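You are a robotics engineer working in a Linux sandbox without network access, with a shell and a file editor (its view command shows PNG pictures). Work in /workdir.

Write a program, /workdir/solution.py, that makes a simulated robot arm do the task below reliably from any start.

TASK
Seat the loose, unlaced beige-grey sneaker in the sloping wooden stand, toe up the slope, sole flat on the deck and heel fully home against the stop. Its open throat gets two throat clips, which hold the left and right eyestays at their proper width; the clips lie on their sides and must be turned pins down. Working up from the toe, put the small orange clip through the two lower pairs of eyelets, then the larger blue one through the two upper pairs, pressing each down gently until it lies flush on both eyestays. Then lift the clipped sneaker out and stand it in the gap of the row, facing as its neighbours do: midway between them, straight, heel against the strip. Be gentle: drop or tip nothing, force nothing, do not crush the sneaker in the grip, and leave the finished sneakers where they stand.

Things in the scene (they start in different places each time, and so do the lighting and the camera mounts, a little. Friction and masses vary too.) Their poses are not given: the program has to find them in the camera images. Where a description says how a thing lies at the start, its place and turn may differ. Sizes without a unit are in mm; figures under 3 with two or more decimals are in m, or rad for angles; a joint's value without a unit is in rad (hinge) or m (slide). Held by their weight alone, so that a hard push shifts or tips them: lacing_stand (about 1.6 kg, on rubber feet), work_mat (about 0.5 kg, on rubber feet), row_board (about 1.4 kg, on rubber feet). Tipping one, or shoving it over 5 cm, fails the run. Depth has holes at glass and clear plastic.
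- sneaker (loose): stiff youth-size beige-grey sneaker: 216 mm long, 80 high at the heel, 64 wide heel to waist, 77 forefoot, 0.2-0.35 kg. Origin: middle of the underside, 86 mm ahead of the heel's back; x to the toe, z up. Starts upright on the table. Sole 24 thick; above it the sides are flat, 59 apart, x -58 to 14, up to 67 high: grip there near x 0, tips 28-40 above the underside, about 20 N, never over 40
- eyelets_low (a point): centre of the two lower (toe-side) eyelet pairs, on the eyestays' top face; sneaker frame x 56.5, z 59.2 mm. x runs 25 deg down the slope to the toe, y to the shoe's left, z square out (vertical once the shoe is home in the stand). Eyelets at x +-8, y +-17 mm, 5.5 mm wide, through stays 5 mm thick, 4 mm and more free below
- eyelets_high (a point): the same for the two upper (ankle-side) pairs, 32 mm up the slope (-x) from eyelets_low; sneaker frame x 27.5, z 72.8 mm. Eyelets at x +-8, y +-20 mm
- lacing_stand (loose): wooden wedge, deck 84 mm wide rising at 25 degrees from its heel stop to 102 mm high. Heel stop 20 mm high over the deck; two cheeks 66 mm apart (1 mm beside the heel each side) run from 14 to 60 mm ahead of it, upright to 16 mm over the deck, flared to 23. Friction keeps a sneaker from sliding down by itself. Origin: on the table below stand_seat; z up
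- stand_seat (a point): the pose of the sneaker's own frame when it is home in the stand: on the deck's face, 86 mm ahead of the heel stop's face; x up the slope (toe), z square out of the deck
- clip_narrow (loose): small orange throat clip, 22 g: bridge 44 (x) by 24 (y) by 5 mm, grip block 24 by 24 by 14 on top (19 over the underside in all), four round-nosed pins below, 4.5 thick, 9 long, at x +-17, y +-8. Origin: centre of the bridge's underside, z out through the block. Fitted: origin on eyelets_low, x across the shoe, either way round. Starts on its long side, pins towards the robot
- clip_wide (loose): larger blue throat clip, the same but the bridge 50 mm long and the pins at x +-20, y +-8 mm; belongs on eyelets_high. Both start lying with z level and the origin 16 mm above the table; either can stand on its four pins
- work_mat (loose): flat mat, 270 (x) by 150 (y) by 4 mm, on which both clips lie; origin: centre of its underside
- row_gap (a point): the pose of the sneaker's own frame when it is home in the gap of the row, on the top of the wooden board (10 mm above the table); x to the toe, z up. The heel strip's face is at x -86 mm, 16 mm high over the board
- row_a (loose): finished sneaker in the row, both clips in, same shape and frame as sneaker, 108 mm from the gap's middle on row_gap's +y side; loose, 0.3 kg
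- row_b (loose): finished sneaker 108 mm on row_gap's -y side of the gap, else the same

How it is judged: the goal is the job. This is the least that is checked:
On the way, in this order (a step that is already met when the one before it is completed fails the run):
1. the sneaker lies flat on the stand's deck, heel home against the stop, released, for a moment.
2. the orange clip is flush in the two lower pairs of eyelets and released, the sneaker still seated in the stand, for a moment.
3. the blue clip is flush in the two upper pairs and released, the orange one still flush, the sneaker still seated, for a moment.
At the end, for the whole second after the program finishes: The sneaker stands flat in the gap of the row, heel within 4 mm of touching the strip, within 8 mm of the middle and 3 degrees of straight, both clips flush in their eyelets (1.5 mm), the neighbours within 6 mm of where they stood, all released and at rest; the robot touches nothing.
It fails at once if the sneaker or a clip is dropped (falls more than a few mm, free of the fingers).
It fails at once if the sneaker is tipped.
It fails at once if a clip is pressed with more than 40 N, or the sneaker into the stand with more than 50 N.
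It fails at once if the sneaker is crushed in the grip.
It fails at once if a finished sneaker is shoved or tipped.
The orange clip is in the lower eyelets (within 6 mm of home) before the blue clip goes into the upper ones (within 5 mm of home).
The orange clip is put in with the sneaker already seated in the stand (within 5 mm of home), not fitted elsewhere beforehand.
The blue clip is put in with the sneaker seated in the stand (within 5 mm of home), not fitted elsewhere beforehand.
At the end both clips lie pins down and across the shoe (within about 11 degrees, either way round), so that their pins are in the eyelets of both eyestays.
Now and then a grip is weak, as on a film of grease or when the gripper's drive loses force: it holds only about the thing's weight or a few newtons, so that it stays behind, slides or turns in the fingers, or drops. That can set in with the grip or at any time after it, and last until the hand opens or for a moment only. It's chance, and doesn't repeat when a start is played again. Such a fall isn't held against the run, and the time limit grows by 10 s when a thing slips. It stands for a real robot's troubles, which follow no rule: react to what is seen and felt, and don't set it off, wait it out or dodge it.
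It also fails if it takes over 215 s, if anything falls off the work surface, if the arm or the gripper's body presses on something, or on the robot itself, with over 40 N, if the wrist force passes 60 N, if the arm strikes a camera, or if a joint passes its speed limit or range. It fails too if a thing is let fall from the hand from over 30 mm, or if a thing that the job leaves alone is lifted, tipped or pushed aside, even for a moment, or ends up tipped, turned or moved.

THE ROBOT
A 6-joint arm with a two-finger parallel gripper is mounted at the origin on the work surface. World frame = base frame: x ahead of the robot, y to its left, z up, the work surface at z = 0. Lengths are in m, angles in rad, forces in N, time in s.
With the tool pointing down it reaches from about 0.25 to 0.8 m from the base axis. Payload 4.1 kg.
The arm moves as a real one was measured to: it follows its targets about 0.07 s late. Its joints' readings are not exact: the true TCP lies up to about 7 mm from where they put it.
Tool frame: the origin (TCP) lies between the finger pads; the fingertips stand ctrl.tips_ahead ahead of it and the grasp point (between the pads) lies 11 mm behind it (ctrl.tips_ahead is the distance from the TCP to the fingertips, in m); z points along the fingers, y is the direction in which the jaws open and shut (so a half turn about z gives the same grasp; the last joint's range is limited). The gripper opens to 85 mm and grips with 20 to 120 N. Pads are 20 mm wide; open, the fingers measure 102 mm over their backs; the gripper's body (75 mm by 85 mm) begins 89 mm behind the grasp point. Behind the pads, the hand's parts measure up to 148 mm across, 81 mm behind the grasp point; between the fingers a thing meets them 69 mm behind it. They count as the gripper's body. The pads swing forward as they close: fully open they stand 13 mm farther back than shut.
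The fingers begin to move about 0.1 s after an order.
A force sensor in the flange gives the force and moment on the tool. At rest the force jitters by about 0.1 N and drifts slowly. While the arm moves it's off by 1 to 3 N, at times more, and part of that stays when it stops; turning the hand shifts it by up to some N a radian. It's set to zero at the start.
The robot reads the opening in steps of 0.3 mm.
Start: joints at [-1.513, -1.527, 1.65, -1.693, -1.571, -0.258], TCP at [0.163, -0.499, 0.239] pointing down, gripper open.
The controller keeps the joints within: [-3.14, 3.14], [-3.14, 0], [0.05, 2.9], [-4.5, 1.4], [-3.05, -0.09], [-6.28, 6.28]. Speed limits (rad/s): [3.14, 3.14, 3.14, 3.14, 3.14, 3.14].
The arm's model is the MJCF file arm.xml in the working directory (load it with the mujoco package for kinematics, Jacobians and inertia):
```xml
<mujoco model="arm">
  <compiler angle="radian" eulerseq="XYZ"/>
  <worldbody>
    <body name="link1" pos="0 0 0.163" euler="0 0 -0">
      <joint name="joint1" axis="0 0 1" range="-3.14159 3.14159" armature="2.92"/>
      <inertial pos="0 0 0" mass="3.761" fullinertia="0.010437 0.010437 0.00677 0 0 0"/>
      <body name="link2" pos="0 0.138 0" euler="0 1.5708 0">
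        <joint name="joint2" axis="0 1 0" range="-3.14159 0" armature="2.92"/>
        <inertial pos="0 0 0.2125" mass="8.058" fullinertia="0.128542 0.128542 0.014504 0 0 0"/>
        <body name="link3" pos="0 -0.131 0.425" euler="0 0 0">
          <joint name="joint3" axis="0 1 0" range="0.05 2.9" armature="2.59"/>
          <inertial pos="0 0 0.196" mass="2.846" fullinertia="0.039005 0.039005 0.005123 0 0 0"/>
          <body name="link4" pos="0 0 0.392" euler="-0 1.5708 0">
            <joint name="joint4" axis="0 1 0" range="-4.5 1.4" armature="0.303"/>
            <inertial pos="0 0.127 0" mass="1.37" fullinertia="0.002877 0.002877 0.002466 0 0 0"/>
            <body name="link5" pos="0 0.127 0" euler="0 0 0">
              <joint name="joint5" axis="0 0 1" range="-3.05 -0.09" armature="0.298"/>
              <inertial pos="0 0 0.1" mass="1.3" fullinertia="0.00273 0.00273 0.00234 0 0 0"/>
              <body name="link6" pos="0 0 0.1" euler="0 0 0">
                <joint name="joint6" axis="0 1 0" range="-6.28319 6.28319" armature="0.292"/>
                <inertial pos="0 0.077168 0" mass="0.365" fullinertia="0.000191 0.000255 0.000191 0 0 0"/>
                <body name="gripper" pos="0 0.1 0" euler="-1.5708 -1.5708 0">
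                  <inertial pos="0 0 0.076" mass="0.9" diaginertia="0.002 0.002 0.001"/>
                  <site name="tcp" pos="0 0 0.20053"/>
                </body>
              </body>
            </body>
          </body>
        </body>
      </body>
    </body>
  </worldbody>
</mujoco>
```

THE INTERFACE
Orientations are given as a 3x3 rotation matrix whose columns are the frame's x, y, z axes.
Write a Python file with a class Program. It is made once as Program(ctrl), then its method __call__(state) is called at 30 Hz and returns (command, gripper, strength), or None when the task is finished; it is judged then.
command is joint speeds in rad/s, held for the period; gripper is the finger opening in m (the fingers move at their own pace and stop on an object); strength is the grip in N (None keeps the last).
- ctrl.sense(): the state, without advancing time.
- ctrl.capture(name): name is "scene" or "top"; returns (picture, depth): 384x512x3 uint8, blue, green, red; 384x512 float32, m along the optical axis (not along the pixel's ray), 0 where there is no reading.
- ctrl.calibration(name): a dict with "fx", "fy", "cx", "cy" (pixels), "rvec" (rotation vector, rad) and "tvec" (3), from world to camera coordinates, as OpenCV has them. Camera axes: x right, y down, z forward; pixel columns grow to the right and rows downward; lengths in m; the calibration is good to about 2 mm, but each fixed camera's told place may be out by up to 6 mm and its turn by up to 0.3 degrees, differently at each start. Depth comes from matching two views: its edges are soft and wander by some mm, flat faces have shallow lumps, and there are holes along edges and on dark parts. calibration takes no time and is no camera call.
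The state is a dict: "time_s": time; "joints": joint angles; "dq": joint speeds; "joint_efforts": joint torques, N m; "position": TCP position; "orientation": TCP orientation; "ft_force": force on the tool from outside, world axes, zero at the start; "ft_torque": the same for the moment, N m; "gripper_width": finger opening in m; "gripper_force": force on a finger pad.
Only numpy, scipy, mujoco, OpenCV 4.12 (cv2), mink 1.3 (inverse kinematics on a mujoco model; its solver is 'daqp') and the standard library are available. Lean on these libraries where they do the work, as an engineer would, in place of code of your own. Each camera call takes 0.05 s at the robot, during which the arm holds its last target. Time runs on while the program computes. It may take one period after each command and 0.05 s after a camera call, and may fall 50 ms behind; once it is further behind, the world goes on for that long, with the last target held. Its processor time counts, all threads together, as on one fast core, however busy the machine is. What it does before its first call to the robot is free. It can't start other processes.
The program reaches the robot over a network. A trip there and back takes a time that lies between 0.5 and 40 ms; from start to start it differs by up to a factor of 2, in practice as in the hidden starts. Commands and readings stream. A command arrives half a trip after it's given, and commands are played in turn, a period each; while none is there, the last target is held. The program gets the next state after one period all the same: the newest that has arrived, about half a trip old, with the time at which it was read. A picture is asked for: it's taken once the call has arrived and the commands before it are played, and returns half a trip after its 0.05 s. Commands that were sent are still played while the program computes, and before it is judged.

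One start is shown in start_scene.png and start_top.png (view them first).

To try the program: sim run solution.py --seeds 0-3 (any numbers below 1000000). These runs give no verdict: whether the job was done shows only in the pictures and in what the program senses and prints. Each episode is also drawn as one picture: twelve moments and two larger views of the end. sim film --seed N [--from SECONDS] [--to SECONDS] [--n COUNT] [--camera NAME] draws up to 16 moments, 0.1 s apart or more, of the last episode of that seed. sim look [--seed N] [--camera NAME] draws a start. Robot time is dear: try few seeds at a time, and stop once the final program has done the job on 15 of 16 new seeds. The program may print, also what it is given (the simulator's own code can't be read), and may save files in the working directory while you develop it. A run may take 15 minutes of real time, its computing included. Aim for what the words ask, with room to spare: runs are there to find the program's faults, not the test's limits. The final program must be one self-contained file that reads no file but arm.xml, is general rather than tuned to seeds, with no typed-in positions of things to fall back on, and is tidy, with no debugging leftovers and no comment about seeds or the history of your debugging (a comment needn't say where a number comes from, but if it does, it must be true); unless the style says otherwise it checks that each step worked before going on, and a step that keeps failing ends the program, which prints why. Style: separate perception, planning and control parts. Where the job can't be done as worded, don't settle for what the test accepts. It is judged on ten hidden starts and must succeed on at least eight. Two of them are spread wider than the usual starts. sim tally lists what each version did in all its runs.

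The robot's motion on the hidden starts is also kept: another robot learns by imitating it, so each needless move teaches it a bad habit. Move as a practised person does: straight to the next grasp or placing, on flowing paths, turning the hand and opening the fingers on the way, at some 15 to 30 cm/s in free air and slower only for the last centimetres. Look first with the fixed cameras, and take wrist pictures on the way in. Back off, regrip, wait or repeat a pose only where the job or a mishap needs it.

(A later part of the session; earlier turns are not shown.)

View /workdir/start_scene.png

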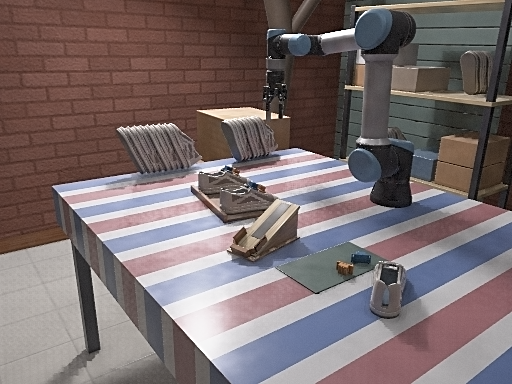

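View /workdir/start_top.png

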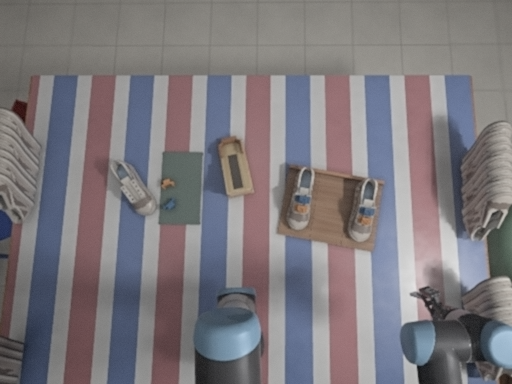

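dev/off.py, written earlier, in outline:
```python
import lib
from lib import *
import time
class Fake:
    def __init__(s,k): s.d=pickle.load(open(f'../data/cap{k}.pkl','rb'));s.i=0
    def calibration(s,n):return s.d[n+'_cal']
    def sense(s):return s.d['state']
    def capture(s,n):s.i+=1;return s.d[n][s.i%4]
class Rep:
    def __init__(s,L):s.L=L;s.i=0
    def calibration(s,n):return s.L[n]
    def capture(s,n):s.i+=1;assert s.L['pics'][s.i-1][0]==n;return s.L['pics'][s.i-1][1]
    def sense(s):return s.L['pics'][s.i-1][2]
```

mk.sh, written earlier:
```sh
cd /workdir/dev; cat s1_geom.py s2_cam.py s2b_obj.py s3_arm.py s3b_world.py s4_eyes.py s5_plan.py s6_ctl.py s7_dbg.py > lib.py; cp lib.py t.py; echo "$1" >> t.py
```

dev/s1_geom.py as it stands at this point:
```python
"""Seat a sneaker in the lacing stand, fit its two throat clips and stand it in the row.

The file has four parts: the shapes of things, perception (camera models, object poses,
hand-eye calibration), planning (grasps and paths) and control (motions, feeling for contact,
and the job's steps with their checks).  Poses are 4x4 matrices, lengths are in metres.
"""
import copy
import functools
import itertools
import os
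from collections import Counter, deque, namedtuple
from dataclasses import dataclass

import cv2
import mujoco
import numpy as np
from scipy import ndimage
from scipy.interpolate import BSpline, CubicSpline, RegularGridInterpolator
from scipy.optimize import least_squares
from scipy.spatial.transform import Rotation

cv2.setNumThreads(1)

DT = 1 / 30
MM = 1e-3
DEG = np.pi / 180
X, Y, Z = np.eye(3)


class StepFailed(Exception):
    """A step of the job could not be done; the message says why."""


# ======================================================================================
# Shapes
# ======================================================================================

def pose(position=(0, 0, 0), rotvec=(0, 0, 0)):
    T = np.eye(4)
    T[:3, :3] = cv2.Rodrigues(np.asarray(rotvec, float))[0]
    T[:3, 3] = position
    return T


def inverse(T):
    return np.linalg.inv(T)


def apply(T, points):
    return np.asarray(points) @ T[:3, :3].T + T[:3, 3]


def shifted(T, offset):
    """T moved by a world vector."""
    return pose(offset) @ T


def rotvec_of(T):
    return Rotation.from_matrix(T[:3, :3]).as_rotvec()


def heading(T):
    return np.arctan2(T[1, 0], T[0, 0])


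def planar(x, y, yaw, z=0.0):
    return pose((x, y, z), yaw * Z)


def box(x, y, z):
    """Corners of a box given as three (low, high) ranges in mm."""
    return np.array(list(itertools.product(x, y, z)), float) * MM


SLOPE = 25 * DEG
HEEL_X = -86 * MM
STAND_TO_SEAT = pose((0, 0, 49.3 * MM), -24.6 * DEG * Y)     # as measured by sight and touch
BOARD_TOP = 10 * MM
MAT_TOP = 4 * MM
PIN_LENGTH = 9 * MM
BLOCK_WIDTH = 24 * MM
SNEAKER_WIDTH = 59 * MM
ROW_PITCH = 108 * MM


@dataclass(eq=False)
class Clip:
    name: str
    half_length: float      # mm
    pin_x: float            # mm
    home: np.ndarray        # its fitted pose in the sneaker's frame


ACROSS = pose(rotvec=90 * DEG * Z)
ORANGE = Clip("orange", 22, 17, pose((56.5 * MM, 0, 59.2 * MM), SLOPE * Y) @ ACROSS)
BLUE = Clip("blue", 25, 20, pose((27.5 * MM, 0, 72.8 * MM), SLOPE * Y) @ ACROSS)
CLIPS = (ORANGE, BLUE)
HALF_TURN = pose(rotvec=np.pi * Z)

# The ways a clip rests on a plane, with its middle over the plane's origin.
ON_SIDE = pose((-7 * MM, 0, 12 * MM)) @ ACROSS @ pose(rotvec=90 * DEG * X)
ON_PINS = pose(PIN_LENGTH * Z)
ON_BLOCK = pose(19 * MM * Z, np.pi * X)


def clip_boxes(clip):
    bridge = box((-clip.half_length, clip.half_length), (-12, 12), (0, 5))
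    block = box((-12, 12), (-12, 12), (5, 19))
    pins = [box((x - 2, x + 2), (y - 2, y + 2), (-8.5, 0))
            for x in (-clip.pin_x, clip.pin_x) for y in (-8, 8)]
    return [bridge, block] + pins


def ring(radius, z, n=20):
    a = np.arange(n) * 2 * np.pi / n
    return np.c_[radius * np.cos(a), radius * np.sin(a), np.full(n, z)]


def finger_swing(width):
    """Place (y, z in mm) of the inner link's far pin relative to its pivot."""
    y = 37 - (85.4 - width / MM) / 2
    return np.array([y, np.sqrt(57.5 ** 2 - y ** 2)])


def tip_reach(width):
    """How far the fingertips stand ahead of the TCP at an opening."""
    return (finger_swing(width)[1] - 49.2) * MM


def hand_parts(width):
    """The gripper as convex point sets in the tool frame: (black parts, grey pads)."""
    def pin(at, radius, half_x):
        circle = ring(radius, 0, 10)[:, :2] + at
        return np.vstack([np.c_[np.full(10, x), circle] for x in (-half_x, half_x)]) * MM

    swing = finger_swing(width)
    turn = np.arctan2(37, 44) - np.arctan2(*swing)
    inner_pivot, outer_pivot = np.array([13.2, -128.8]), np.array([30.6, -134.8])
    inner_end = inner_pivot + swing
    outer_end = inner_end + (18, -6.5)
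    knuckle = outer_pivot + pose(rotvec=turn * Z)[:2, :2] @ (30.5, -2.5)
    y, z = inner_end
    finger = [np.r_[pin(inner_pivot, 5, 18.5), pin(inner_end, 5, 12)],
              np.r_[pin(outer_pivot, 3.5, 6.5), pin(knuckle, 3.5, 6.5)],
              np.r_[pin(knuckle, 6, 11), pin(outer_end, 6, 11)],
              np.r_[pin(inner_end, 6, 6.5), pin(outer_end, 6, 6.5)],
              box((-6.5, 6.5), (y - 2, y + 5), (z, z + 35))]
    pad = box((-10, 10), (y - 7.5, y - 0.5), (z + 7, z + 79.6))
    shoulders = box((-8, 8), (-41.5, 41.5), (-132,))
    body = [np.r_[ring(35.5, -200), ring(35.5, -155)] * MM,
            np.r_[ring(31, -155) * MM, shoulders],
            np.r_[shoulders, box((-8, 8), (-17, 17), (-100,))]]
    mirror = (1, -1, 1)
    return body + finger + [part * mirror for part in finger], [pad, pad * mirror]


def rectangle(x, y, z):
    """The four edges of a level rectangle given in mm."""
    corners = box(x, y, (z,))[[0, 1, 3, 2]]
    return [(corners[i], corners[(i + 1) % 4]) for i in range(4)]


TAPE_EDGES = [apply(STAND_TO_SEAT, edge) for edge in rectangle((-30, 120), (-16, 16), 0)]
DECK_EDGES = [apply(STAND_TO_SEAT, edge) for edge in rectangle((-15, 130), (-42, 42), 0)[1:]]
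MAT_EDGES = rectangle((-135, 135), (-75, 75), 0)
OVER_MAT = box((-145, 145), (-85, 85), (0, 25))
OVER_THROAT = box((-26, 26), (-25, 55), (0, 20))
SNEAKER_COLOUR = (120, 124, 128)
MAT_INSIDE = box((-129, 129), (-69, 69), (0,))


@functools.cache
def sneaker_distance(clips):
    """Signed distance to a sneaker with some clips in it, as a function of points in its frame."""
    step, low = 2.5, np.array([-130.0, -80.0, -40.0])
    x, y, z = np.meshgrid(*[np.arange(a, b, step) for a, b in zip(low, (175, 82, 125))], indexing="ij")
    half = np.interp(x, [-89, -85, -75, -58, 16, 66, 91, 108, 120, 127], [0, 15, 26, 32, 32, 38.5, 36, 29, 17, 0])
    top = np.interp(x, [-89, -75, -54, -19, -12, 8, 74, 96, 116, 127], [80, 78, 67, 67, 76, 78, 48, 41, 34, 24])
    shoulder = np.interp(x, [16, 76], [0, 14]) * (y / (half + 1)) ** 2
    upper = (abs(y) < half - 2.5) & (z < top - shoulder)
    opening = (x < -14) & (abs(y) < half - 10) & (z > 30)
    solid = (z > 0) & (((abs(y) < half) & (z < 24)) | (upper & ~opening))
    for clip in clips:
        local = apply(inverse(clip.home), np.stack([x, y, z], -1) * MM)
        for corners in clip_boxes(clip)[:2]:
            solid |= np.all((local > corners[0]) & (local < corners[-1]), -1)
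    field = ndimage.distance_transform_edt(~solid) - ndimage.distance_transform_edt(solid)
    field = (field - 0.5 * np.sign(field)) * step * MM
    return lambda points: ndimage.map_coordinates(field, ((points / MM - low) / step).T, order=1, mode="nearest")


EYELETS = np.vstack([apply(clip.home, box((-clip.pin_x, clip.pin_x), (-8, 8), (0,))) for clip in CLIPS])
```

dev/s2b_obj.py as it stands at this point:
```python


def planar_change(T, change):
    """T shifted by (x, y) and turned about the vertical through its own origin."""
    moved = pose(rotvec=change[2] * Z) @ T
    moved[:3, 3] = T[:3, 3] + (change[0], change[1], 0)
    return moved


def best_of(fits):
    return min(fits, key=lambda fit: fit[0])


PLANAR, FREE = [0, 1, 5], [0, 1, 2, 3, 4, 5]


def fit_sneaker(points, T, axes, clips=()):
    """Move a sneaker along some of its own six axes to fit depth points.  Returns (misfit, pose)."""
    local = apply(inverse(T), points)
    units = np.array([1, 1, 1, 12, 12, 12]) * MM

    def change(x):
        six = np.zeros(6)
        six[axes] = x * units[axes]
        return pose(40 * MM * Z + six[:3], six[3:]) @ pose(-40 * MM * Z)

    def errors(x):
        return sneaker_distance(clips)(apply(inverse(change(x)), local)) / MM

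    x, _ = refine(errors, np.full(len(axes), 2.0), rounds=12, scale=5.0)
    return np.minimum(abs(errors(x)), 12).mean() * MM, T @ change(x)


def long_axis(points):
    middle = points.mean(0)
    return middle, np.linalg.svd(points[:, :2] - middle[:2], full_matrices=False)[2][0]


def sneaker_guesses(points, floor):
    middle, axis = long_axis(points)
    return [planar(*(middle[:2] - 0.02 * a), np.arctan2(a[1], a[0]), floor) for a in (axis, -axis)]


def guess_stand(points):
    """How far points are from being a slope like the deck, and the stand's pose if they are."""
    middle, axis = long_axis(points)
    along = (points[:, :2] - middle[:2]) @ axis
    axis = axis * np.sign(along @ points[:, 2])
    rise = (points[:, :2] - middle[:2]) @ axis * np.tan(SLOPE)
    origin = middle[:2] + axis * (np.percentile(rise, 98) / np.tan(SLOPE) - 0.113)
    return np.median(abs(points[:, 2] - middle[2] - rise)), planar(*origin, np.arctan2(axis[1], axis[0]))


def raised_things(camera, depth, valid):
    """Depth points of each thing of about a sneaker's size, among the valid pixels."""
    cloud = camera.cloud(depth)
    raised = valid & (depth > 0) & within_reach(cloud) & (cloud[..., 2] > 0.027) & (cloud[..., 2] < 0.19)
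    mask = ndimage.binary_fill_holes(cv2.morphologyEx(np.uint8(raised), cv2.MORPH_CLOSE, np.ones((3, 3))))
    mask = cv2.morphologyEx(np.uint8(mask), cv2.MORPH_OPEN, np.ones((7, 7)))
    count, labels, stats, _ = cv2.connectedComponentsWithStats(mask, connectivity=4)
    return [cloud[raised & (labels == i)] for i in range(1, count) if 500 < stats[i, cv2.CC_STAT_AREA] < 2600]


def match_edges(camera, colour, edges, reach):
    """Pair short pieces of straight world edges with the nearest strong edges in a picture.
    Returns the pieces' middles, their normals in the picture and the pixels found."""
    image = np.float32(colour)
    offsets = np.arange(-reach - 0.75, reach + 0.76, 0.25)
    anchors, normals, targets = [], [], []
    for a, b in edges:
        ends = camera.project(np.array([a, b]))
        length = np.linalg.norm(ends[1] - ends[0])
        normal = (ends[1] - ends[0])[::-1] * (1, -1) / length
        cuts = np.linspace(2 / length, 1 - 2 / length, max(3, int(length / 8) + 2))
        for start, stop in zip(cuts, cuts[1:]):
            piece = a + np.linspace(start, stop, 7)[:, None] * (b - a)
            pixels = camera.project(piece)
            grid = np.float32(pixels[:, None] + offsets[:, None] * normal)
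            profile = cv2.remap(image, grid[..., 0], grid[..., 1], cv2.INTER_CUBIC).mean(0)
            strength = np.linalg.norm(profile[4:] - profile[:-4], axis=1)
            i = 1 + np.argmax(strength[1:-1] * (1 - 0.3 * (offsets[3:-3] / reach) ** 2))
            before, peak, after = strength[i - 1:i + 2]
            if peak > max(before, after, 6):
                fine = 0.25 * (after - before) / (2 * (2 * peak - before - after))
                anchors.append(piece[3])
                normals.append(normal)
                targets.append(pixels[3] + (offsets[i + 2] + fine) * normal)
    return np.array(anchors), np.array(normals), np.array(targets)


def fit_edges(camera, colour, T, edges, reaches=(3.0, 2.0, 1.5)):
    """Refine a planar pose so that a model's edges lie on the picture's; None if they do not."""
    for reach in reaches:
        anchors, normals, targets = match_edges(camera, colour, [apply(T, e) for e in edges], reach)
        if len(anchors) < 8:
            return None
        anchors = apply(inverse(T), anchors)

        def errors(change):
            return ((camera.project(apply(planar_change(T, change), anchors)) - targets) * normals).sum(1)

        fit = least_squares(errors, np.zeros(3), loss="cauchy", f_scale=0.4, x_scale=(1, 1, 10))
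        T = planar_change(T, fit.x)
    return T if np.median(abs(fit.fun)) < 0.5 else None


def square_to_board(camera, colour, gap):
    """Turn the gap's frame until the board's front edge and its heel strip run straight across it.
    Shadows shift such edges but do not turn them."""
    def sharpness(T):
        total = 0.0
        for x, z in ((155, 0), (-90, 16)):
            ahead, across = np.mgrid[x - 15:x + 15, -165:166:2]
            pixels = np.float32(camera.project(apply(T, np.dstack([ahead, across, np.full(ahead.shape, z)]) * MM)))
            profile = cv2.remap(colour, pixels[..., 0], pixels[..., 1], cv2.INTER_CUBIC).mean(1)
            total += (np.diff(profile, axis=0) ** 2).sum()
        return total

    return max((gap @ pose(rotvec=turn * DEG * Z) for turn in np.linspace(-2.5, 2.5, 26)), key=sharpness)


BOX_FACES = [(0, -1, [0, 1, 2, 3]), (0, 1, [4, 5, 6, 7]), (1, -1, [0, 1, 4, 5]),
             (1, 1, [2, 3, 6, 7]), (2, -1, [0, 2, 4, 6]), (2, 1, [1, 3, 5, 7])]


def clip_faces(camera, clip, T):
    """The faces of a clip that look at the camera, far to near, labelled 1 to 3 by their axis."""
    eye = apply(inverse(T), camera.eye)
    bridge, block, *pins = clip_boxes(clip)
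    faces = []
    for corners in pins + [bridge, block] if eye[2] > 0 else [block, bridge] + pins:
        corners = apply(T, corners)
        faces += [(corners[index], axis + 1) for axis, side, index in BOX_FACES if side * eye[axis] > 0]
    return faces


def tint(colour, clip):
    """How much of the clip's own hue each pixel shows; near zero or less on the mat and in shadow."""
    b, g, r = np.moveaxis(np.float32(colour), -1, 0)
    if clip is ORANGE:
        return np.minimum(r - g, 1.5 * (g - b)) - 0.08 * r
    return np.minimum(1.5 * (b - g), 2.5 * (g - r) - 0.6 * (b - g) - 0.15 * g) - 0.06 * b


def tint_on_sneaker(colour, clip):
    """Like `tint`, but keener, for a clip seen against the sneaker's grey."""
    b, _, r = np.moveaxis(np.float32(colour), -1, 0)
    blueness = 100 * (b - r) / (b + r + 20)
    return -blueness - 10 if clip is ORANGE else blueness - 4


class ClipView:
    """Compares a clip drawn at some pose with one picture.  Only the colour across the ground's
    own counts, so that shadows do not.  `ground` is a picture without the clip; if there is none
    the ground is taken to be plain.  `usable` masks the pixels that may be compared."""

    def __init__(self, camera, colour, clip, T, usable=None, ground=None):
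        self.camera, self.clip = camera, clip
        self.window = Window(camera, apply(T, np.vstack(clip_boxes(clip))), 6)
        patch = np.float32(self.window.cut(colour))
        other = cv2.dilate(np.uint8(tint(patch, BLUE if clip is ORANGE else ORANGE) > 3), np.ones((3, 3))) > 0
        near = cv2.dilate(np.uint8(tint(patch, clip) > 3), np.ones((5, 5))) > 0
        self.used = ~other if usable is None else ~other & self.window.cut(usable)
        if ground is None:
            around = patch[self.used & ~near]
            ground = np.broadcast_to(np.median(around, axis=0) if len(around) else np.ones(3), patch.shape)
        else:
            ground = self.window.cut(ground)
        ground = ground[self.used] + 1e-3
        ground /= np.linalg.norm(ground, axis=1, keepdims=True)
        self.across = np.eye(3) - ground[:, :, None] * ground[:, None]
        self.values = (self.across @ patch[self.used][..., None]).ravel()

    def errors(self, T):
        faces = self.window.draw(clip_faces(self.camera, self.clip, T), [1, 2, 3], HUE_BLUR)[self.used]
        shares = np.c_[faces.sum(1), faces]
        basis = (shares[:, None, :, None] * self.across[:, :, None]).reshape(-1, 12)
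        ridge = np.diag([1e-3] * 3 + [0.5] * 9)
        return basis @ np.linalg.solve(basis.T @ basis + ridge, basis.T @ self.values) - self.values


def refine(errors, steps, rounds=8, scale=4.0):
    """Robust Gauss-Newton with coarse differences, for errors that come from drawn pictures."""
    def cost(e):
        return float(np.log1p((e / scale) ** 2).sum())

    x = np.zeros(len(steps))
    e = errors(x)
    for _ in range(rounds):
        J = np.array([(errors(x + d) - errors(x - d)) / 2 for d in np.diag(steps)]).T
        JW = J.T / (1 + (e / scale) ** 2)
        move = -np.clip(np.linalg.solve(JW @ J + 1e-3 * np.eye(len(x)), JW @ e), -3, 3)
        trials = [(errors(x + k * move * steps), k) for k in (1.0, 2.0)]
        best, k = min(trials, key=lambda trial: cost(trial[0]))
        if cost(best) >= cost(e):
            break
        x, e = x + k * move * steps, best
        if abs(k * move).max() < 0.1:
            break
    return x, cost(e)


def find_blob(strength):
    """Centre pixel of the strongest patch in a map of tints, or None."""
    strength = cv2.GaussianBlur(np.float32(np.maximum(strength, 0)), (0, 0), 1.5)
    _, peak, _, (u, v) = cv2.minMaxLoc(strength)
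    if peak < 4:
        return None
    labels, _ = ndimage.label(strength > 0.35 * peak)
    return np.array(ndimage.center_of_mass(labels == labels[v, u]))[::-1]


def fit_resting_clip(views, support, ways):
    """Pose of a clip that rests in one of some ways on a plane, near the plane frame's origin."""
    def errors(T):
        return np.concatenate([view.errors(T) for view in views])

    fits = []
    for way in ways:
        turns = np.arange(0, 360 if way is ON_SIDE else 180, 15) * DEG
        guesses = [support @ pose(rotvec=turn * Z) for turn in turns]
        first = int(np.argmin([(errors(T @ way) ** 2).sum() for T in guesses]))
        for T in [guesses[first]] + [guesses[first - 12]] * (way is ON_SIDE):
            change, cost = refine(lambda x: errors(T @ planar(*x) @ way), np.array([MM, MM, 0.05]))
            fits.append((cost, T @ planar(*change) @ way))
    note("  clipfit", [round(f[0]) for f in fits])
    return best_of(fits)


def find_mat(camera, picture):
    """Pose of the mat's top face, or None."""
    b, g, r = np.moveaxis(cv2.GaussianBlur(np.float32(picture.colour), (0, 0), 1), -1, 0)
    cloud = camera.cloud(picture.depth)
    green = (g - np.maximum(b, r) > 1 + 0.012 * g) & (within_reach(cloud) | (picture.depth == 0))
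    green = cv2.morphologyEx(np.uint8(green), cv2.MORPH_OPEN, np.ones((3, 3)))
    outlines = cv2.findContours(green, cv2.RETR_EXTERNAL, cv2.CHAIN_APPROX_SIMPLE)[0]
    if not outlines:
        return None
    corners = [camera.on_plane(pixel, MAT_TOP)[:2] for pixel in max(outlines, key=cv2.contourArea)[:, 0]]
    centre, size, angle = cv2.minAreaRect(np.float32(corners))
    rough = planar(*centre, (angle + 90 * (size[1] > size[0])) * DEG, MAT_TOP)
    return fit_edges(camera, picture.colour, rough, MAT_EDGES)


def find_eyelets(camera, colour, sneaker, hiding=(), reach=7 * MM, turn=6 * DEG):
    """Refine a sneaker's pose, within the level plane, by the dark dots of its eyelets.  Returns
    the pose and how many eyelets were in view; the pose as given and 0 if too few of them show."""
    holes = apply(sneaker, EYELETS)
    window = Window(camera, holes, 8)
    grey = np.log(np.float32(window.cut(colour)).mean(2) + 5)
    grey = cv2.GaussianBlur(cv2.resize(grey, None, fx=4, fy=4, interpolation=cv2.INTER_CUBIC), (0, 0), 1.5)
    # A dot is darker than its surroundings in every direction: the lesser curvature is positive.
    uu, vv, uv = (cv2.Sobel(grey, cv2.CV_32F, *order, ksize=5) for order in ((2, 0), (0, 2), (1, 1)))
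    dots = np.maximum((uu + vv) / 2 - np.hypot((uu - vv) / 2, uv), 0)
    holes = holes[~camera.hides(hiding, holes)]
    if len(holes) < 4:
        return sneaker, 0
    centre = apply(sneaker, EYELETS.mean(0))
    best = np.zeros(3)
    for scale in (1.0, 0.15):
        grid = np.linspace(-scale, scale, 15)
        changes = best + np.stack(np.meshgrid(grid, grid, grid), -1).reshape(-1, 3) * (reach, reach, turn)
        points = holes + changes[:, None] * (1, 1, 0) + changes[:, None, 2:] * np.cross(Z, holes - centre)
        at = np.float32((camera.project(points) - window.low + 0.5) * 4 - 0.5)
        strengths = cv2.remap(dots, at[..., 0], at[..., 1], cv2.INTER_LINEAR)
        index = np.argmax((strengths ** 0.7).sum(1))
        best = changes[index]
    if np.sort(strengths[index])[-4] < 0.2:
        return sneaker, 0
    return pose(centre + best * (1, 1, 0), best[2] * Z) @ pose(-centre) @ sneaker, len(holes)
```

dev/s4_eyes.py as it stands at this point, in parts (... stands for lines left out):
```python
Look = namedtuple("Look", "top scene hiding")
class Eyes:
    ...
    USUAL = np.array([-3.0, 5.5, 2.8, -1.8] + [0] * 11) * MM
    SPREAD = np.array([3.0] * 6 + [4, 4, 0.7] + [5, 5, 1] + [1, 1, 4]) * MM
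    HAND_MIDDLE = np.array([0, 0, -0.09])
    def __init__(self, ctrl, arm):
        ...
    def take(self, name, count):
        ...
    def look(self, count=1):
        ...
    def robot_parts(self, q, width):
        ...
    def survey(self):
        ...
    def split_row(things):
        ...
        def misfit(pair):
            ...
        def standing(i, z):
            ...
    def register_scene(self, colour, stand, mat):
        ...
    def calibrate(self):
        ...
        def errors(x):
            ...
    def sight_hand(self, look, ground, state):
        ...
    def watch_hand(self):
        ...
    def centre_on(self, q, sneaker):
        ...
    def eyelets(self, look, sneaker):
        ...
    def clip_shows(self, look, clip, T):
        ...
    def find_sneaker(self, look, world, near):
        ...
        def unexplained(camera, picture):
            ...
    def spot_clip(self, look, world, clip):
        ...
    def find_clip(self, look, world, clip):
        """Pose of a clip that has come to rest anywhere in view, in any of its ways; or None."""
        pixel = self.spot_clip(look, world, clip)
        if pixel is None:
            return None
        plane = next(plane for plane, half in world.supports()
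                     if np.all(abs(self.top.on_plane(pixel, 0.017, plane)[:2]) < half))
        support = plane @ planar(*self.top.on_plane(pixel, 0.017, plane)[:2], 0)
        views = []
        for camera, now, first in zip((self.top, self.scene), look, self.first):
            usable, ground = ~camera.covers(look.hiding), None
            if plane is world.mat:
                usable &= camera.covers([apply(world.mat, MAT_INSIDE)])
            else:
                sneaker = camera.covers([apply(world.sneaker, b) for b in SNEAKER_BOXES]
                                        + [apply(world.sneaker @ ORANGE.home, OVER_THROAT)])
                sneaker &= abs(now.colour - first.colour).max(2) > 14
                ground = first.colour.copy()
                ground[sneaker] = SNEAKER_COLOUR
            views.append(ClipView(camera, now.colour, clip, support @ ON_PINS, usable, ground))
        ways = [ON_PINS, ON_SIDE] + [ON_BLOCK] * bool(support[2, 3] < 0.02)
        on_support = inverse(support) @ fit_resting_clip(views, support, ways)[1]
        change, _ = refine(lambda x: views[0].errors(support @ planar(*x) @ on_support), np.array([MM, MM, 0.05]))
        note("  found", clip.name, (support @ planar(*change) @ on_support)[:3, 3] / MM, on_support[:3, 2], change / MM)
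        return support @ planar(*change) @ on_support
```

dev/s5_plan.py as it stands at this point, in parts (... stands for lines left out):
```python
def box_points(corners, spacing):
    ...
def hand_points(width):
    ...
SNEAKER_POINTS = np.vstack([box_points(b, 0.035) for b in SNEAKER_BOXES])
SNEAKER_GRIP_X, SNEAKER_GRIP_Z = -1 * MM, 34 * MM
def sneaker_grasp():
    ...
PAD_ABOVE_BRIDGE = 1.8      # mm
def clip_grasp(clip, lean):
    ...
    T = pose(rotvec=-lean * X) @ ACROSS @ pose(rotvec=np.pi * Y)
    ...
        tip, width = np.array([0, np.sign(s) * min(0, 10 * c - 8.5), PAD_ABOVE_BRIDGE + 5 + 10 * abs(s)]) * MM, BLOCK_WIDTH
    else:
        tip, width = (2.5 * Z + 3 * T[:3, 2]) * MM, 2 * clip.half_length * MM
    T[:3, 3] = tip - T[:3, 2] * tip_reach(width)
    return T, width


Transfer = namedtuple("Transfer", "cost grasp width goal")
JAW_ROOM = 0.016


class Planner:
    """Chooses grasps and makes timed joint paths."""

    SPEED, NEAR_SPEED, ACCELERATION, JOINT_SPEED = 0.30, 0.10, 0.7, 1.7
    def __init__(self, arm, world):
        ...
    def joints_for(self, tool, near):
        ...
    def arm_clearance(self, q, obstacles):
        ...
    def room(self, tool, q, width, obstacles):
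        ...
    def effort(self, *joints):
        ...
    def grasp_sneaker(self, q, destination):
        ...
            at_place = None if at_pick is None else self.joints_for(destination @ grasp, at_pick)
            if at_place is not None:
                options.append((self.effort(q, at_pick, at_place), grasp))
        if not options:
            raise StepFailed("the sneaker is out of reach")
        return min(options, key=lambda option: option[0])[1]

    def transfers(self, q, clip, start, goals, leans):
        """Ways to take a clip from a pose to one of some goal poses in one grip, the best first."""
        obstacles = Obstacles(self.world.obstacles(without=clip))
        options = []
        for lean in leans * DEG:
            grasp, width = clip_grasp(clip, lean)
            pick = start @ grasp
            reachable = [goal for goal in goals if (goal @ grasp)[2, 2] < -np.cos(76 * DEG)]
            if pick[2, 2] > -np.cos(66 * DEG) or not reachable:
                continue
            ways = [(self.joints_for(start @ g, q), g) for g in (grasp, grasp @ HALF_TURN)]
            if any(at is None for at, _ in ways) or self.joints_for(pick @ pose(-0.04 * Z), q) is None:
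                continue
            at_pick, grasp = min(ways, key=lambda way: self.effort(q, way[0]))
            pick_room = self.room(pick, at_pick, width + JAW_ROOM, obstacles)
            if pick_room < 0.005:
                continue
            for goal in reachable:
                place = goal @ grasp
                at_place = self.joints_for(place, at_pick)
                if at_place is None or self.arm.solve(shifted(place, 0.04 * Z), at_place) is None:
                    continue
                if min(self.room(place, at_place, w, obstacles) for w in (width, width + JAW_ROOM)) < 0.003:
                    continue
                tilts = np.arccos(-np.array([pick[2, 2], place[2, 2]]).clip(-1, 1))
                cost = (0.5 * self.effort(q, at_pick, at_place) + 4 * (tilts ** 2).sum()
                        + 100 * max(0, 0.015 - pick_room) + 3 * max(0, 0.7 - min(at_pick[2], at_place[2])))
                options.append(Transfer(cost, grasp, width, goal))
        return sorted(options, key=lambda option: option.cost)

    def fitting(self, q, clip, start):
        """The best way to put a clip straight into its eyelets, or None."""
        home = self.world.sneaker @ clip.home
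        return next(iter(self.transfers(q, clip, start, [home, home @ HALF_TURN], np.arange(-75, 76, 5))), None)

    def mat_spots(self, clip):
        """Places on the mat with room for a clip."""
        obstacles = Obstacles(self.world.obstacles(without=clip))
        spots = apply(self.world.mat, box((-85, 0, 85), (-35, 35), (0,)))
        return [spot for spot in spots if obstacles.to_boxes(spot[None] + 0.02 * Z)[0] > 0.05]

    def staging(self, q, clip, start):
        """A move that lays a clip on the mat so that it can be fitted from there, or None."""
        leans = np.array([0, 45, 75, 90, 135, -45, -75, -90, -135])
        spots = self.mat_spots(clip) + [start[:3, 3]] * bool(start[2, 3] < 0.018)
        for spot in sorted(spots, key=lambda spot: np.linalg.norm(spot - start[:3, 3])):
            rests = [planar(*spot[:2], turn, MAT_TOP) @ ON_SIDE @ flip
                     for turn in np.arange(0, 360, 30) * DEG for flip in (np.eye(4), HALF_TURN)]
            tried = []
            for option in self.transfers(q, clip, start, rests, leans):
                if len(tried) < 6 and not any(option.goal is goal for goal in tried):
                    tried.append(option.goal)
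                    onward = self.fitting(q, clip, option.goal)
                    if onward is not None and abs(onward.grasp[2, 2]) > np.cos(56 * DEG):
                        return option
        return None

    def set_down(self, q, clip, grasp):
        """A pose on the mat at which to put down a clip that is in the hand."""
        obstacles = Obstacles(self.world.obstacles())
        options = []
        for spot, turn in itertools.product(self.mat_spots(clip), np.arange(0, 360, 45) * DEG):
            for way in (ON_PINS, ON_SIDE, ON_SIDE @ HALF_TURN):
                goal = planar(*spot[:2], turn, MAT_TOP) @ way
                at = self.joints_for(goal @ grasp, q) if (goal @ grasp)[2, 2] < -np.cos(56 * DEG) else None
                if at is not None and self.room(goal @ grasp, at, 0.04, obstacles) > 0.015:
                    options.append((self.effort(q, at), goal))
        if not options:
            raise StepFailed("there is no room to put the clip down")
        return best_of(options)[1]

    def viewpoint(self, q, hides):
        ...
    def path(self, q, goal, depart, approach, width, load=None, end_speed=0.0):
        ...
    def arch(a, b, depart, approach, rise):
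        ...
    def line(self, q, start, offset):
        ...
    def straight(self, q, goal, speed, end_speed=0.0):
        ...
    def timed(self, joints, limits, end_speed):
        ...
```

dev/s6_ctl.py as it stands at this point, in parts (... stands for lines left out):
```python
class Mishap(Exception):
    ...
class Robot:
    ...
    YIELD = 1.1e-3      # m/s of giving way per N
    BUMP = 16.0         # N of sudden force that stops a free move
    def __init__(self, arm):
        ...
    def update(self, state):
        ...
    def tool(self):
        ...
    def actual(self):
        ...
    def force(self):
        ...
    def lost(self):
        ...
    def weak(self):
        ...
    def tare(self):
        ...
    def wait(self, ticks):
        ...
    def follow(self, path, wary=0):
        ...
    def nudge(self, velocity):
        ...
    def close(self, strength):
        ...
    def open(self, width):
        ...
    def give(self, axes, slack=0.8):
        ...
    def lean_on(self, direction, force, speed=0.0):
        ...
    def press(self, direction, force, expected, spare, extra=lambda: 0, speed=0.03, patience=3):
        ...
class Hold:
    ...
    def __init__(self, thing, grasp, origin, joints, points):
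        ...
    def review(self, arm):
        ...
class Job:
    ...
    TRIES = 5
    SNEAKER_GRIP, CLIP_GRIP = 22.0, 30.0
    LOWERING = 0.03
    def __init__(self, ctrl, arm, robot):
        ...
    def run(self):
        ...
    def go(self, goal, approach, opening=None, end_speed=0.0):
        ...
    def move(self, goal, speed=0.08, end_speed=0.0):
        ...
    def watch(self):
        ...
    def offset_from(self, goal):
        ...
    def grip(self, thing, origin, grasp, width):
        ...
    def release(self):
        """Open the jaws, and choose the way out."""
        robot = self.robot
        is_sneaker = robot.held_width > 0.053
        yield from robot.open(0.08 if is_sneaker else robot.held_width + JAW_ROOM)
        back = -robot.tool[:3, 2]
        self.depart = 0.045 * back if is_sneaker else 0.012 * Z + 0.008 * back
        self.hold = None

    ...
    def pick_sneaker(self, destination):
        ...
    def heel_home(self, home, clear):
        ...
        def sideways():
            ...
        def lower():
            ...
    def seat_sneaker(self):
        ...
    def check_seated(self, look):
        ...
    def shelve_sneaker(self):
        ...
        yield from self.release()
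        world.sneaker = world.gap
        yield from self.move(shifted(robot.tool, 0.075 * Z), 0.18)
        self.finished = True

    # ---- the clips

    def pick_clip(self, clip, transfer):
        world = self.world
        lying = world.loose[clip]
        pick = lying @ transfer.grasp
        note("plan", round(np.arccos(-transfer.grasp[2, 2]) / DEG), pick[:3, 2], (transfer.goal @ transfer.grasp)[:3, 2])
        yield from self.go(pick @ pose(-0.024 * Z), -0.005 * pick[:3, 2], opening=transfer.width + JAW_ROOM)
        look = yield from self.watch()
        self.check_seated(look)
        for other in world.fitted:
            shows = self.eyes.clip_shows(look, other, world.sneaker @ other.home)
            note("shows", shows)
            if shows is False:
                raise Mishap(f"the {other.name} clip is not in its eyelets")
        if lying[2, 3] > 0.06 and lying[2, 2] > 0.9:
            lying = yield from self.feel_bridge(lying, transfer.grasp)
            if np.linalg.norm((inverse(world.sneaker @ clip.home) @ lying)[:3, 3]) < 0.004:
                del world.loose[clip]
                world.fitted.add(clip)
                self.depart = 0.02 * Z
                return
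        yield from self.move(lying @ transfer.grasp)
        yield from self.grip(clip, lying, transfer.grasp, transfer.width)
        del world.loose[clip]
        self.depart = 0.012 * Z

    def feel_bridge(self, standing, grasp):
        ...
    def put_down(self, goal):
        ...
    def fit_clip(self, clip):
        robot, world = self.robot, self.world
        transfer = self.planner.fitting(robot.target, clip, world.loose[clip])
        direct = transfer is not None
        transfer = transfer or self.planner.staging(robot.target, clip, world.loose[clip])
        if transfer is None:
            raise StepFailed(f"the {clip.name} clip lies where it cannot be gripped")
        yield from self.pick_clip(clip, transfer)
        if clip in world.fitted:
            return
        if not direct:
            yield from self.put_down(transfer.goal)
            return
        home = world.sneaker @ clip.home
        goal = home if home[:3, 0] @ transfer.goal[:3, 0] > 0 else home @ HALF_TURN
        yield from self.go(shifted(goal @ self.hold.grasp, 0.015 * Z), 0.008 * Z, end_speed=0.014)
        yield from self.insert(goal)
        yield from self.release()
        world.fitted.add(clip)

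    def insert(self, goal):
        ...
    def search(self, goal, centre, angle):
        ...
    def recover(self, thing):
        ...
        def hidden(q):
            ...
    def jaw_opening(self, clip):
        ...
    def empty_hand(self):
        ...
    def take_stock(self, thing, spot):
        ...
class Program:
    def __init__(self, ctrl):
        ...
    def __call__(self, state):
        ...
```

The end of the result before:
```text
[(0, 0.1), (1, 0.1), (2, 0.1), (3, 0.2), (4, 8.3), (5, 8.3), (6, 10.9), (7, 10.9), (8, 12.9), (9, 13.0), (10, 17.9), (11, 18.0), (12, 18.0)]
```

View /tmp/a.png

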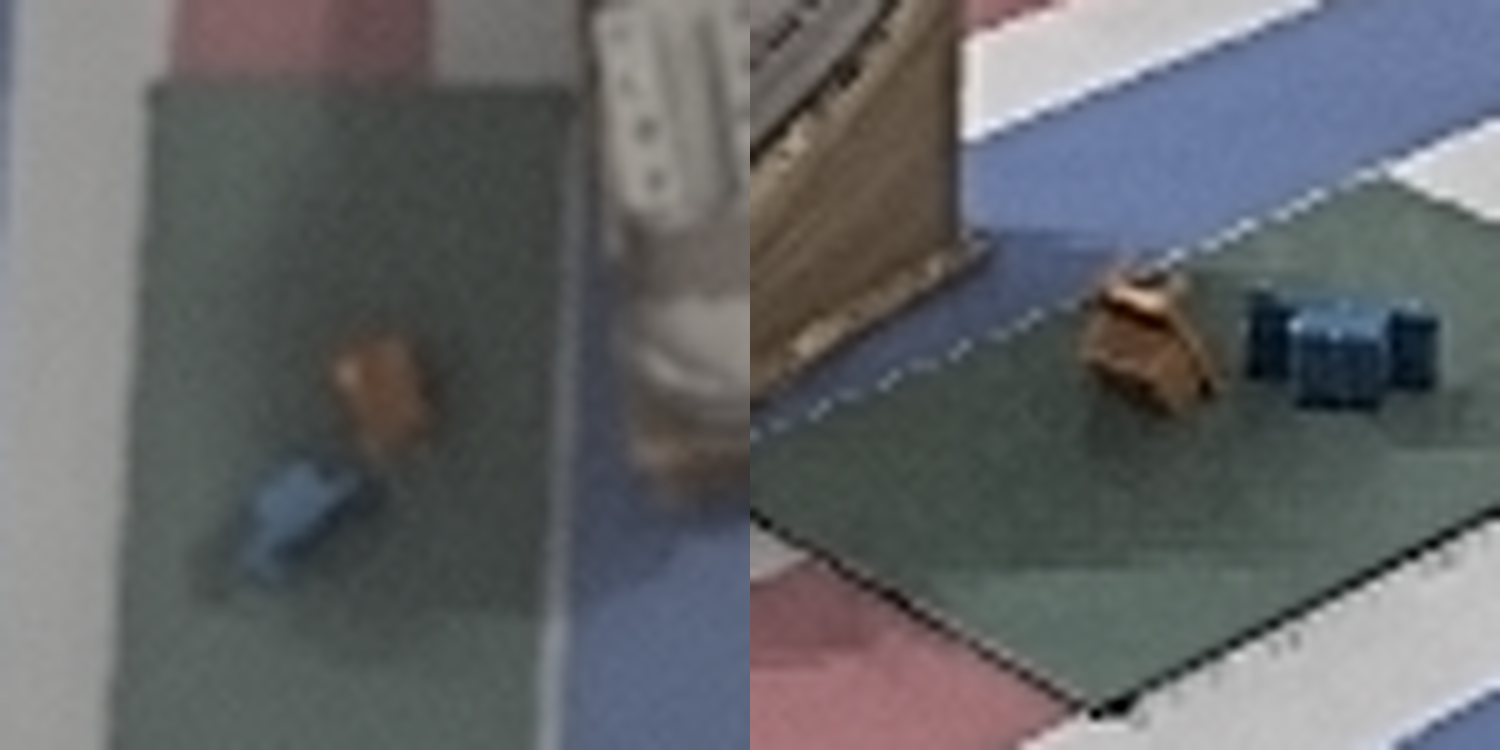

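```bash
cd /workdir/dev; cat > ed.py <<'E'
def sub(f,*pairs):
    s=open(f).read()
    for a,b in pairs:
        assert s.count(a)==1,(f,a,s.count(a));s=s.replace(a,b)
    open(f,'w').write(s)
def between(f,a,b,new):
    s=open(f).read();i=s.index(a);j=s.index(b,i) if b else len(s);open(f,'w').write(s[:i]+new+s[j:])
E
python - <<'E'
from ed import *
sub('s1_geom.py',('''

def clip_boxes(clip):''','''

def on_end(clip):
    """A fourth way to rest: tilted, on one end of the bridge and an edge of the block."""
    T = pose(rotvec=(np.pi - np.arctan2(14, clip.half_length - 12)) * Y)
    return shifted(T, -apply(T, 7 * MM * Z) * X - apply(T, (12 * MM, 0, 19 * MM)) * Z)


def clip_boxes(clip):'''))
between('s2b_obj.py',"    fits = []\n    for way in ways","def find_mat",'''    fits = []
    for way in ways:
        halves = 1 if way is ON_PINS or way is ON_BLOCK else 2
        guesses = [support @ pose(rotvec=turn * Z) for turn in np.arange(0, 180 * halves, 15) * DEG]
        first = int(np.argmin([(errors(T @ way) ** 2).sum() for T in guesses]))
        for T in (guesses[first], guesses[first - 12])[:halves]:
            change, cost = refine(lambda x: errors(T @ planar(*x) @ way), np.array([MM, MM, 0.05]))
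            fits.append((cost, T @ planar(*change) @ way))
    note("  clipfit", [round(f[0]) for f in fits])
    return best_of(fits)


''')
sub('s4_eyes.py',("[ON_BLOCK] * bool","[ON_BLOCK, on_end(clip)] * bool"))
E
sh mk.sh; cat > fc.py <<'E'
from off import *
N=[];lib.note=lambda *a:N.append(a)
L=pickle.load(open(f'../data/run13.pkl','rb'));R=Rep(L);arm=Arm();e=Eyes(R,arm);w=e.survey();w.sneaker=w.seat;R.i=10;look=e.look(2)
for c in CLIPS: t=time.time();T=e.find_clip(look,w,c);print(N[-2:],time.time()-t,apply(T,np.vstack(clip_boxes(c)))[:,2].min()*1000)
for k in range(40):
    f=Fake(k);e=Eyes(f,Arm());w=e.survey();w.sneaker=w.seat;o=[]
    for c in CLIPS:
        T=e.find_clip(e.first,w,c);cs=np.array(N[-2][1]);b=cs[1:3].min();o+=[b,cs/b,rel6(w.loose[c],T)[:3]]
    print(k,*o)
E
python fc.py
```

```text
[('  clipfit', [426, 505, 543, 402, 204, 574]), ('  found', 'orange', array([554.1, 212. ,  24.8]), array([-0.8, -0.2, -0.6]), array([ -0.8,  -0.5, -15.3]))] 0.2689511775970459 4.0
[('  clipfit', [545, 295, 468, 386, 656, 705]), ('  found', 'blue', array([507.2, 235.4,  16. ]), array([-0.8, -0.7,  0. ]), array([ 1.6,  1. , 86.4]))] 0.26679563522338867 4.000000000000002
0 221 [2.8 1.  3.2 2.  2.7 3.5] [-0.1  0.   0. ] 213 [1.8 1.  1.9 1.5 1.9 2.1] [ 0.1  0.  -0.2]
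1 211 [3.5 1.  4.3 2.2 4.3 4.9] [0.1 0.  0.3] 232 [1.4 1.  2.1 1.4 1.3 1.5] [ 0.  0. -0.]
2 194 [3.6 1.  4.9 2.4 3.8 4.5] [0.1 0.  0.1] 143 [2.3 1.  2.8 1.8 2.  2.3] [-0.2  0.   0.1]
3 209 [2.7 1.  3.6 1.8 2.4 2.7] [-0.  0. -0.] 302 [1.5 1.  2.  1.9 2.1 2.2] [ 0.1  0.  -0.2]
4 248 [3.1 1.  3.8 2.3 3.4 5. ] [-0.   0.   0.1] 290 [1.6 1.  1.8 1.4 1.8 1.8] [0.2 0.  0.3]
5 324 [1.8 1.  2.5 1.6 2.  2.7] [-0.1  0.   0.1] 252 [1.9 1.  2.  1.3 2.2 2.5] [0.1 0.  0.4]
6 195 [2.5 1.  3.7 2.2 2.7 2.7] [-0.2  0.  -0.1] 198 [2.  1.  2.3 1.5 2.  2. ] [0.6 0.  0.1]
7 262 [2.9 1.  3.  1.7 3.6 3.5] [-0.   0.   0.1] 200 [1.6 1.  1.9 1.8 2.  1.8] [0.  0.  0.2]
8 219 [2.5 1.  3.7 2.1 2.8 2.7] [0.3 0.  0.1] 188 [2.5 1.  3.  1.7 2.9 3.5] [0.2 0.  0.1]
9 284 [2.6 1.  3.1 1.9 3.1 3.5] [ 0.1 -0.  -0.1] 229 [2.3 1.  2.6 1.5 2.6 3.2] [ 0.5 -0.   0.6]
10 251 [2.9 1.  3.7 2.1 2.9 3.6] [0.1 0.  0.1] 269 [1.4 1.  1.6 1.2 1.4 1.6] [0.  0.  0.1]
11 244 [2.9 1.  3.9 2.3 3.6 4.8] [0.1 0.  0. ] 159 [2.1 1.  2.7 2.4 3.3 3.4] [-0.  0.  0.]
12 214 [2.4 1.  3.2 1.9 2.  2.5] [-0.1  0.   0. ] 145 [1.7 1.  2.2 1.7 1.6 1.9] [0.1 0.  0.1]
13 289 [2.4 1.  2.8 1.7 3.  3.4] [0.1 0.  0.1] 252 [1.2 1.  1.6 1.2 1.2 1.2] [-0.3  0.   0.1]
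14 159 [2.4 1.  3.8 2.1 3.3 4. ] [ 0.3  0.  -0.2] 181 [1.5 1.  2.2 1.5 1.6 1.8] [-0.1  0.  -0. ]
15 227 [2.4 1.  3.4 2.  2.7 3.2] [ 0.1  0.  -0.1] 103 [2.  1.  2.4 1.6 1.3 1.8] [-0.3  0.   0.2]
16 191 [3.  1.  4.3 2.9 2.9 3.4] [0.1 0.  0. ] 452 [1.2 1.  1.5 1.5 1.6 1.6] [ 0.3  0.  -0. ]
17 187 [2.3 1.  3.4 2.1 2.  2.7] [-0.   0.  -0.1] 115 [2.2 1.  3.  1.8 1.8 2.3] [-0.2  0.   0.1]
18 451 [2.4 1.  2.8 1.6 2.2 2.8] [ 0.1 -0.   0. ] 275 [1.6 1.  1.8 1.1 1.5 1.6] [-0.1 -0.   0. ]
19 258 [2.8 1.  3.3 2.2 2.9 3.2] [ 0.1  0.  -0. ] 184 [1.7 1.  1.9 1.4 1.6 1.7] [-0.3  0.   0.1]
20 260 [3.8 1.  3.9 2.  4.3 4.5] [0.1 0.  0.4] 219 [1.5 1.  1.8 1.6 1.7 1.9] [ 0.   0.  -0.2]
21 175 [3.  1.  4.3 2.2 2.9 3.8] [ 0.1  0.  -0.1] 156 [2.5 1.  3.  1.7 3.2 3.6] [-0.3  0.   0.4]
22 244 [1.8 1.  2.6 1.8 1.8 1.9] [ 0.4  0.  -0. ] 211 [1.8 1.  2.3 2.2 2.7 4.1] [-0.6  0.  -0.1]
23 302 [2.7 1.  3.4 1.9 3.  3.9] [-0.1 -0.  -0. ] 245 [2.  1.  2.4 1.4 2.2 2.4] [ 0.1 -0.  -0. ]
24 238 [2.7 1.  3.5 2.1 3.  3.4] [ 0.   0.  -0.1] 245 [1.6 1.  2.4 1.9 2.5 2.7] [ 0.4  0.  -0.1]
25 158 [2.5 1.  3.8 2.3 2.6 2.8] [0.  0.  0.2] 146 [2.4 1.  2.9 1.8 3.1 3.4] [-0.2  0.   0.3]
26 337 [2.6 1.  3.2 2.  3.3 3.3] [-0.  0.  0.] 250 [1.8 1.  2.7 2.  2.5 2.6] [-0.6  0.   0.2]
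27 252 [2.  1.  2.7 1.6 2.3 3. ] [0.1 0.  0.1] 173 [1.4 1.  2.  1.4 1.6 2. ] [-0.2  0.   0.1]
28 215 [2.4 1.  3.2 2.2 2.  2.4] [ 0.4  0.  -0.1] 239 [1.8 1.  2.5 1.6 2.1 2.3] [0.  0.  0.2]
29 180 [2.8 1.  3.7 2.  2.6 2.7] [-0.2  0.  -0.1] 158 [2.9 1.  3.8 1.9 3.  4. ] [-0.1  0.   0.2]
30 145 [2.2 1.  3.5 1.9 2.4 2.5] [0.1 0.  0. ] 159 [1.4 1.  1.9 1.5 1.9 2. ] [ 0.   0.  -0.1]
31 381 [2.8 1.  2.9 1.7 3.1 3.8] [ 0.1  0.  -0.2] 218 [1.9 1.  2.2 1.4 1.8 1.9] [-0.5  0.   0.2]
32 211 [3.1 1.  4.3 2.4 3.8 3.8] [-0.4  0.  -0. ] 216 [2.3 1.  2.5 1.7 2.1 2.9] [-0.5  0.  -0.1]
33 284 [2.7 1.  3.1 1.8 2.6 2.9] [0.  0.  0.1] 252 [2.5 1.  2.5 1.5 2.4 3.5] [0.3 0.  0.4]
34 214 [3.4 1.  3.7 2.1 3.7 4.3] [0.1 0.  0.1] 239 [1.7 1.  1.8 1.3 1.5 1.9] [ 0.8  0.  -0.2]
35 207 [2.9 1.  4.  2.3 2.7 3.1] [0.3 0.  0.2] 150 [2.1 1.  2.7 1.7 2.1 2.9] [ 0.3  0.  -0.3]
36 220 [2.1 1.  3.2 1.8 2.2 2.3] [ 0. -0.  0.] 126 [2.7 1.  3.6 2.2 2.8 3.6] [-0.2 -0.  -0. ]
37 216 [3.1 1.  3.6 1.9 2.8 2.8] [0.1 0.  0.1] 191 [1.8 1.  2.2 2.1 2.7 3. ] [0.1 0.  0.1]
38 192 [2.7 1.  3.2 2.  2.5 2.5] [-0.4  0.  -0.8] 112 [1.9 1.  2.7 1.7 1.9 2.4] [-0.5  0.   0.3]
39 232 [2.8 1.  3.8 2.2 3.4 3.4] [-0.1  0.  -0. ] 201 [1.8 1.  2.4 1.5 1.9 2. ] [-0.2  0.   0.2]
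```

```bash
cd /workdir/dev; python - <<'E'
from ed import *
sub('s5_plan.py',
('''Transfer = namedtuple''','''def side_grasp(turn):
    """Like `clip_grasp`, but with the jaws on the clip's long sides."""
    T = pose(rotvec=turn * Y)
    T[:3, 3] = 7 * MM * Z + T[:3, 2] * (3 * MM - tip_reach(BLOCK_WIDTH))
    return T, BLOCK_WIDTH


Transfer = namedtuple'''),
("def transfers(self, q, clip, start, goals, leans):","def transfers(self, q, clip, start, goals, grasps):"),
('''        for lean in leans * DEG:
            grasp, width = clip_grasp(clip, lean)
''','''        for grasp, width in grasps:
'''),
('''        return next(iter(self.transfers(q, clip, start, [home, home @ HALF_TURN], np.arange(-75, 76, 5))), None)''',
'''        grasps = [clip_grasp(clip, lean * DEG) for lean in range(-75, 76, 5)]
        return next(iter(self.transfers(q, clip, start, [home, home @ HALF_TURN], grasps)), None)'''))
between('s5_plan.py',"    def staging","    def set_down",'''    def staging(self, q, clip, start):
        """A move that lays a clip on the mat so that it can be fitted from there; failing that, one
        that brings it into the open; or None."""
        by_ends = [clip_grasp(clip, lean * DEG) for lean in (0, 45, 75, 90, 135, -45, -75, -90, -135)]
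        by_sides = [side_grasp(turn * DEG) for turn in range(0, 360, 12)]
        spots = sorted(self.mat_spots(clip), key=lambda spot: np.linalg.norm(spot - start[:3, 3]))

        def options(spot, ways, grasps):
            rests = [planar(*spot[:2], turn * DEG, MAT_TOP) @ way for turn in range(0, 360, 30) for way in ways]
            best = {}
            for option in self.transfers(q, clip, start, rests, grasps):
                best.setdefault(id(option.goal), option)
            return list(best.values())[:6]

        for ways, grasps in (([ON_SIDE, ON_SIDE @ HALF_TURN], by_ends), ([ON_PINS], by_ends + by_sides)):
            for spot in [start[:3, 3]] * bool(start[2, 3] < 0.018) + spots[:3]:
                for option in options(spot, ways, grasps):
                    onward = self.fitting(q, clip, option.goal)
                    if onward is not None and abs(onward.grasp[2, 2]) > np.cos(56 * DEG):
                        return option
        return next((option for spot in spots for option in options(spot, [ON_BLOCK], by_sides)), None)

''')
sub('s6_ctl.py',
("is_sneaker = robot.held_width > 0.053","is_sneaker = self.hold.thing is None"),
("TRIES = 5","TRIES = 6"),
("def pick_clip(self, clip, transfer):","def pick_clip(self, clip, transfer, direct):"),
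("self.pick_clip(clip, transfer)","self.pick_clip(clip, transfer, direct)"),
("if lying[2, 3] > 0.06 and lying[2, 2] > 0.9:","if direct and lying[2, 3] > 0.06 and lying[2, 2] > 0.9:"))
E
sh mk.sh; cat > st.py <<'E'
from off import *
lib.note=lambda *a:0
L=pickle.load(open(f'../data/run13.pkl','rb'));R=Rep(L);arm=Arm();e=Eyes(R,arm);w=e.survey();w.sneaker=w.seat;R.i=10;look=e.look(2)
w.loose[ORANGE]=e.find_clip(look,w,ORANGE);q=L['ticks'][-1]['joints']
def chain(P,w,c):
    o=[];t=time.time()
    for i in range(4):
        pl=P.fitting(q,c,w.loose[c])
        if pl is not None:o.append('fit');break
        st=P.staging(q,c,w.loose[c])
        if st is None:o.append('FAIL');break
        o.append(('side' if abs(st.grasp[1,1])>.9 else 'end')+'>%d'%round(st.goal[2,2])+'(%d,%d)'%tuple(np.arccos(-(T@st.grasp)[2,2])/DEG for T in(w.loose[c],st.goal)));w.loose[c]=st.goal
    return o,round(time.time()-t,1)
print(chain(Planner(arm,w),w,ORANGE))
rng=np.random.default_rng(0);C=Counter()
for k in range(40):
    f=Fake(k);e=Eyes(f,Arm());w=e.survey();w.sneaker=w.seat;P=Planner(arm,w);L0=dict(w.loose)
    for name in('side','pins','block','end'):
        c=CLIPS[rng.integers(2)];w.loose=dict(L0);w.fitted=set()
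        if c is BLUE:del w.loose[ORANGE];w.fitted={ORANGE}
        way=dict(side=ON_SIDE,pins=ON_PINS,block=ON_BLOCK,end=on_end(c))[name];ob=Obstacles(w.obstacles(without=c))
        while 1:
            u=rng.random();p=L0[c][:3,3]*u+(1-u)*w.seat[:3,3]+rng.normal(0,.04,3);z=MAT_TOP*np.all(abs(apply(inverse(w.mat),p)[:2])<(.135,.075))
            T=planar(*p[:2],rng.random()*7,z)@way
            if ob.to_boxes(apply(T,np.vstack(clip_boxes(c)))).min()>.002:break
        w.loose[c]=T;d=ob.to_boxes(T[None,:3,3])[0];o,t=chain(P,w,c);C[name,o[-1],len(o)]+=1
        if o[-1]!='fit' or k<6:print(k,name,c.name,round(d*1000),o,t)
print(sorted(C.items()))
E
python st.py
```

```text
(['side>-1(18,36)', 'end>0(45,45)', 'fit'], 0.4)
0 side blue 81 ['end>0(0,0)', 'fit'] 0.2
0 pins blue 192 ['fit'] 0.1
0 block orange 97 ['end>0(45,44)', 'fit'] 0.1
0 end orange 56 ['side>1(53,72)', 'fit'] 0.3
1 side blue 210 ['fit'] 0.0
1 pins orange 198 ['fit'] 0.1
1 block blue 145 ['end>0(45,44)', 'fit'] 0.1
1 end orange 165 ['side>-1(18,36)', 'end>0(45,45)', 'fit'] 0.3
2 side blue 76 ['fit'] 0.0
2 pins orange 114 ['fit'] 0.1
2 block blue 87 ['end>0(45,45)', 'fit'] 0.1
2 end blue 120 ['end>0(61,44)', 'fit'] 0.2
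3 side orange 49 ['fit'] 0.0
3 pins blue 245 ['fit'] 0.1
3 block orange 96 ['end>0(45,44)', 'fit'] 0.1
3 end blue 120 ['end>0(61,45)', 'fit'] 0.1
4 side orange 66 ['fit'] 0.0
4 pins blue 277 ['fit'] 0.1
4 block orange 206 ['end>0(45,44)', 'fit'] 0.1
4 end orange 27 ['end>0(65,44)', 'fit'] 0.1
5 side orange 23 ['FAIL'] 0.1
5 pins blue 26 ['fit'] 0.1
5 block blue 42 ['end>0(45,45)', 'fit'] 0.2
5 end blue 67 ['end>0(61,45)', 'fit'] 0.3
23 end orange 30 ['FAIL'] 0.1
26 side orange 23 ['FAIL'] 0.1
33 end blue 17 ['FAIL'] 0.1
[(('block', 'fit', 2), 39), (('block', 'fit', 3), 1), (('end', 'FAIL', 1), 2), (('end', 'fit', 2), 36), (('end', 'fit', 3), 2), (('pins', 'fit', 1), 39), (('pins', 'fit', 2), 1), (('side', 'FAIL', 1), 2), (('side', 'fit', 1), 33), (('side', 'fit', 2), 5)]
```

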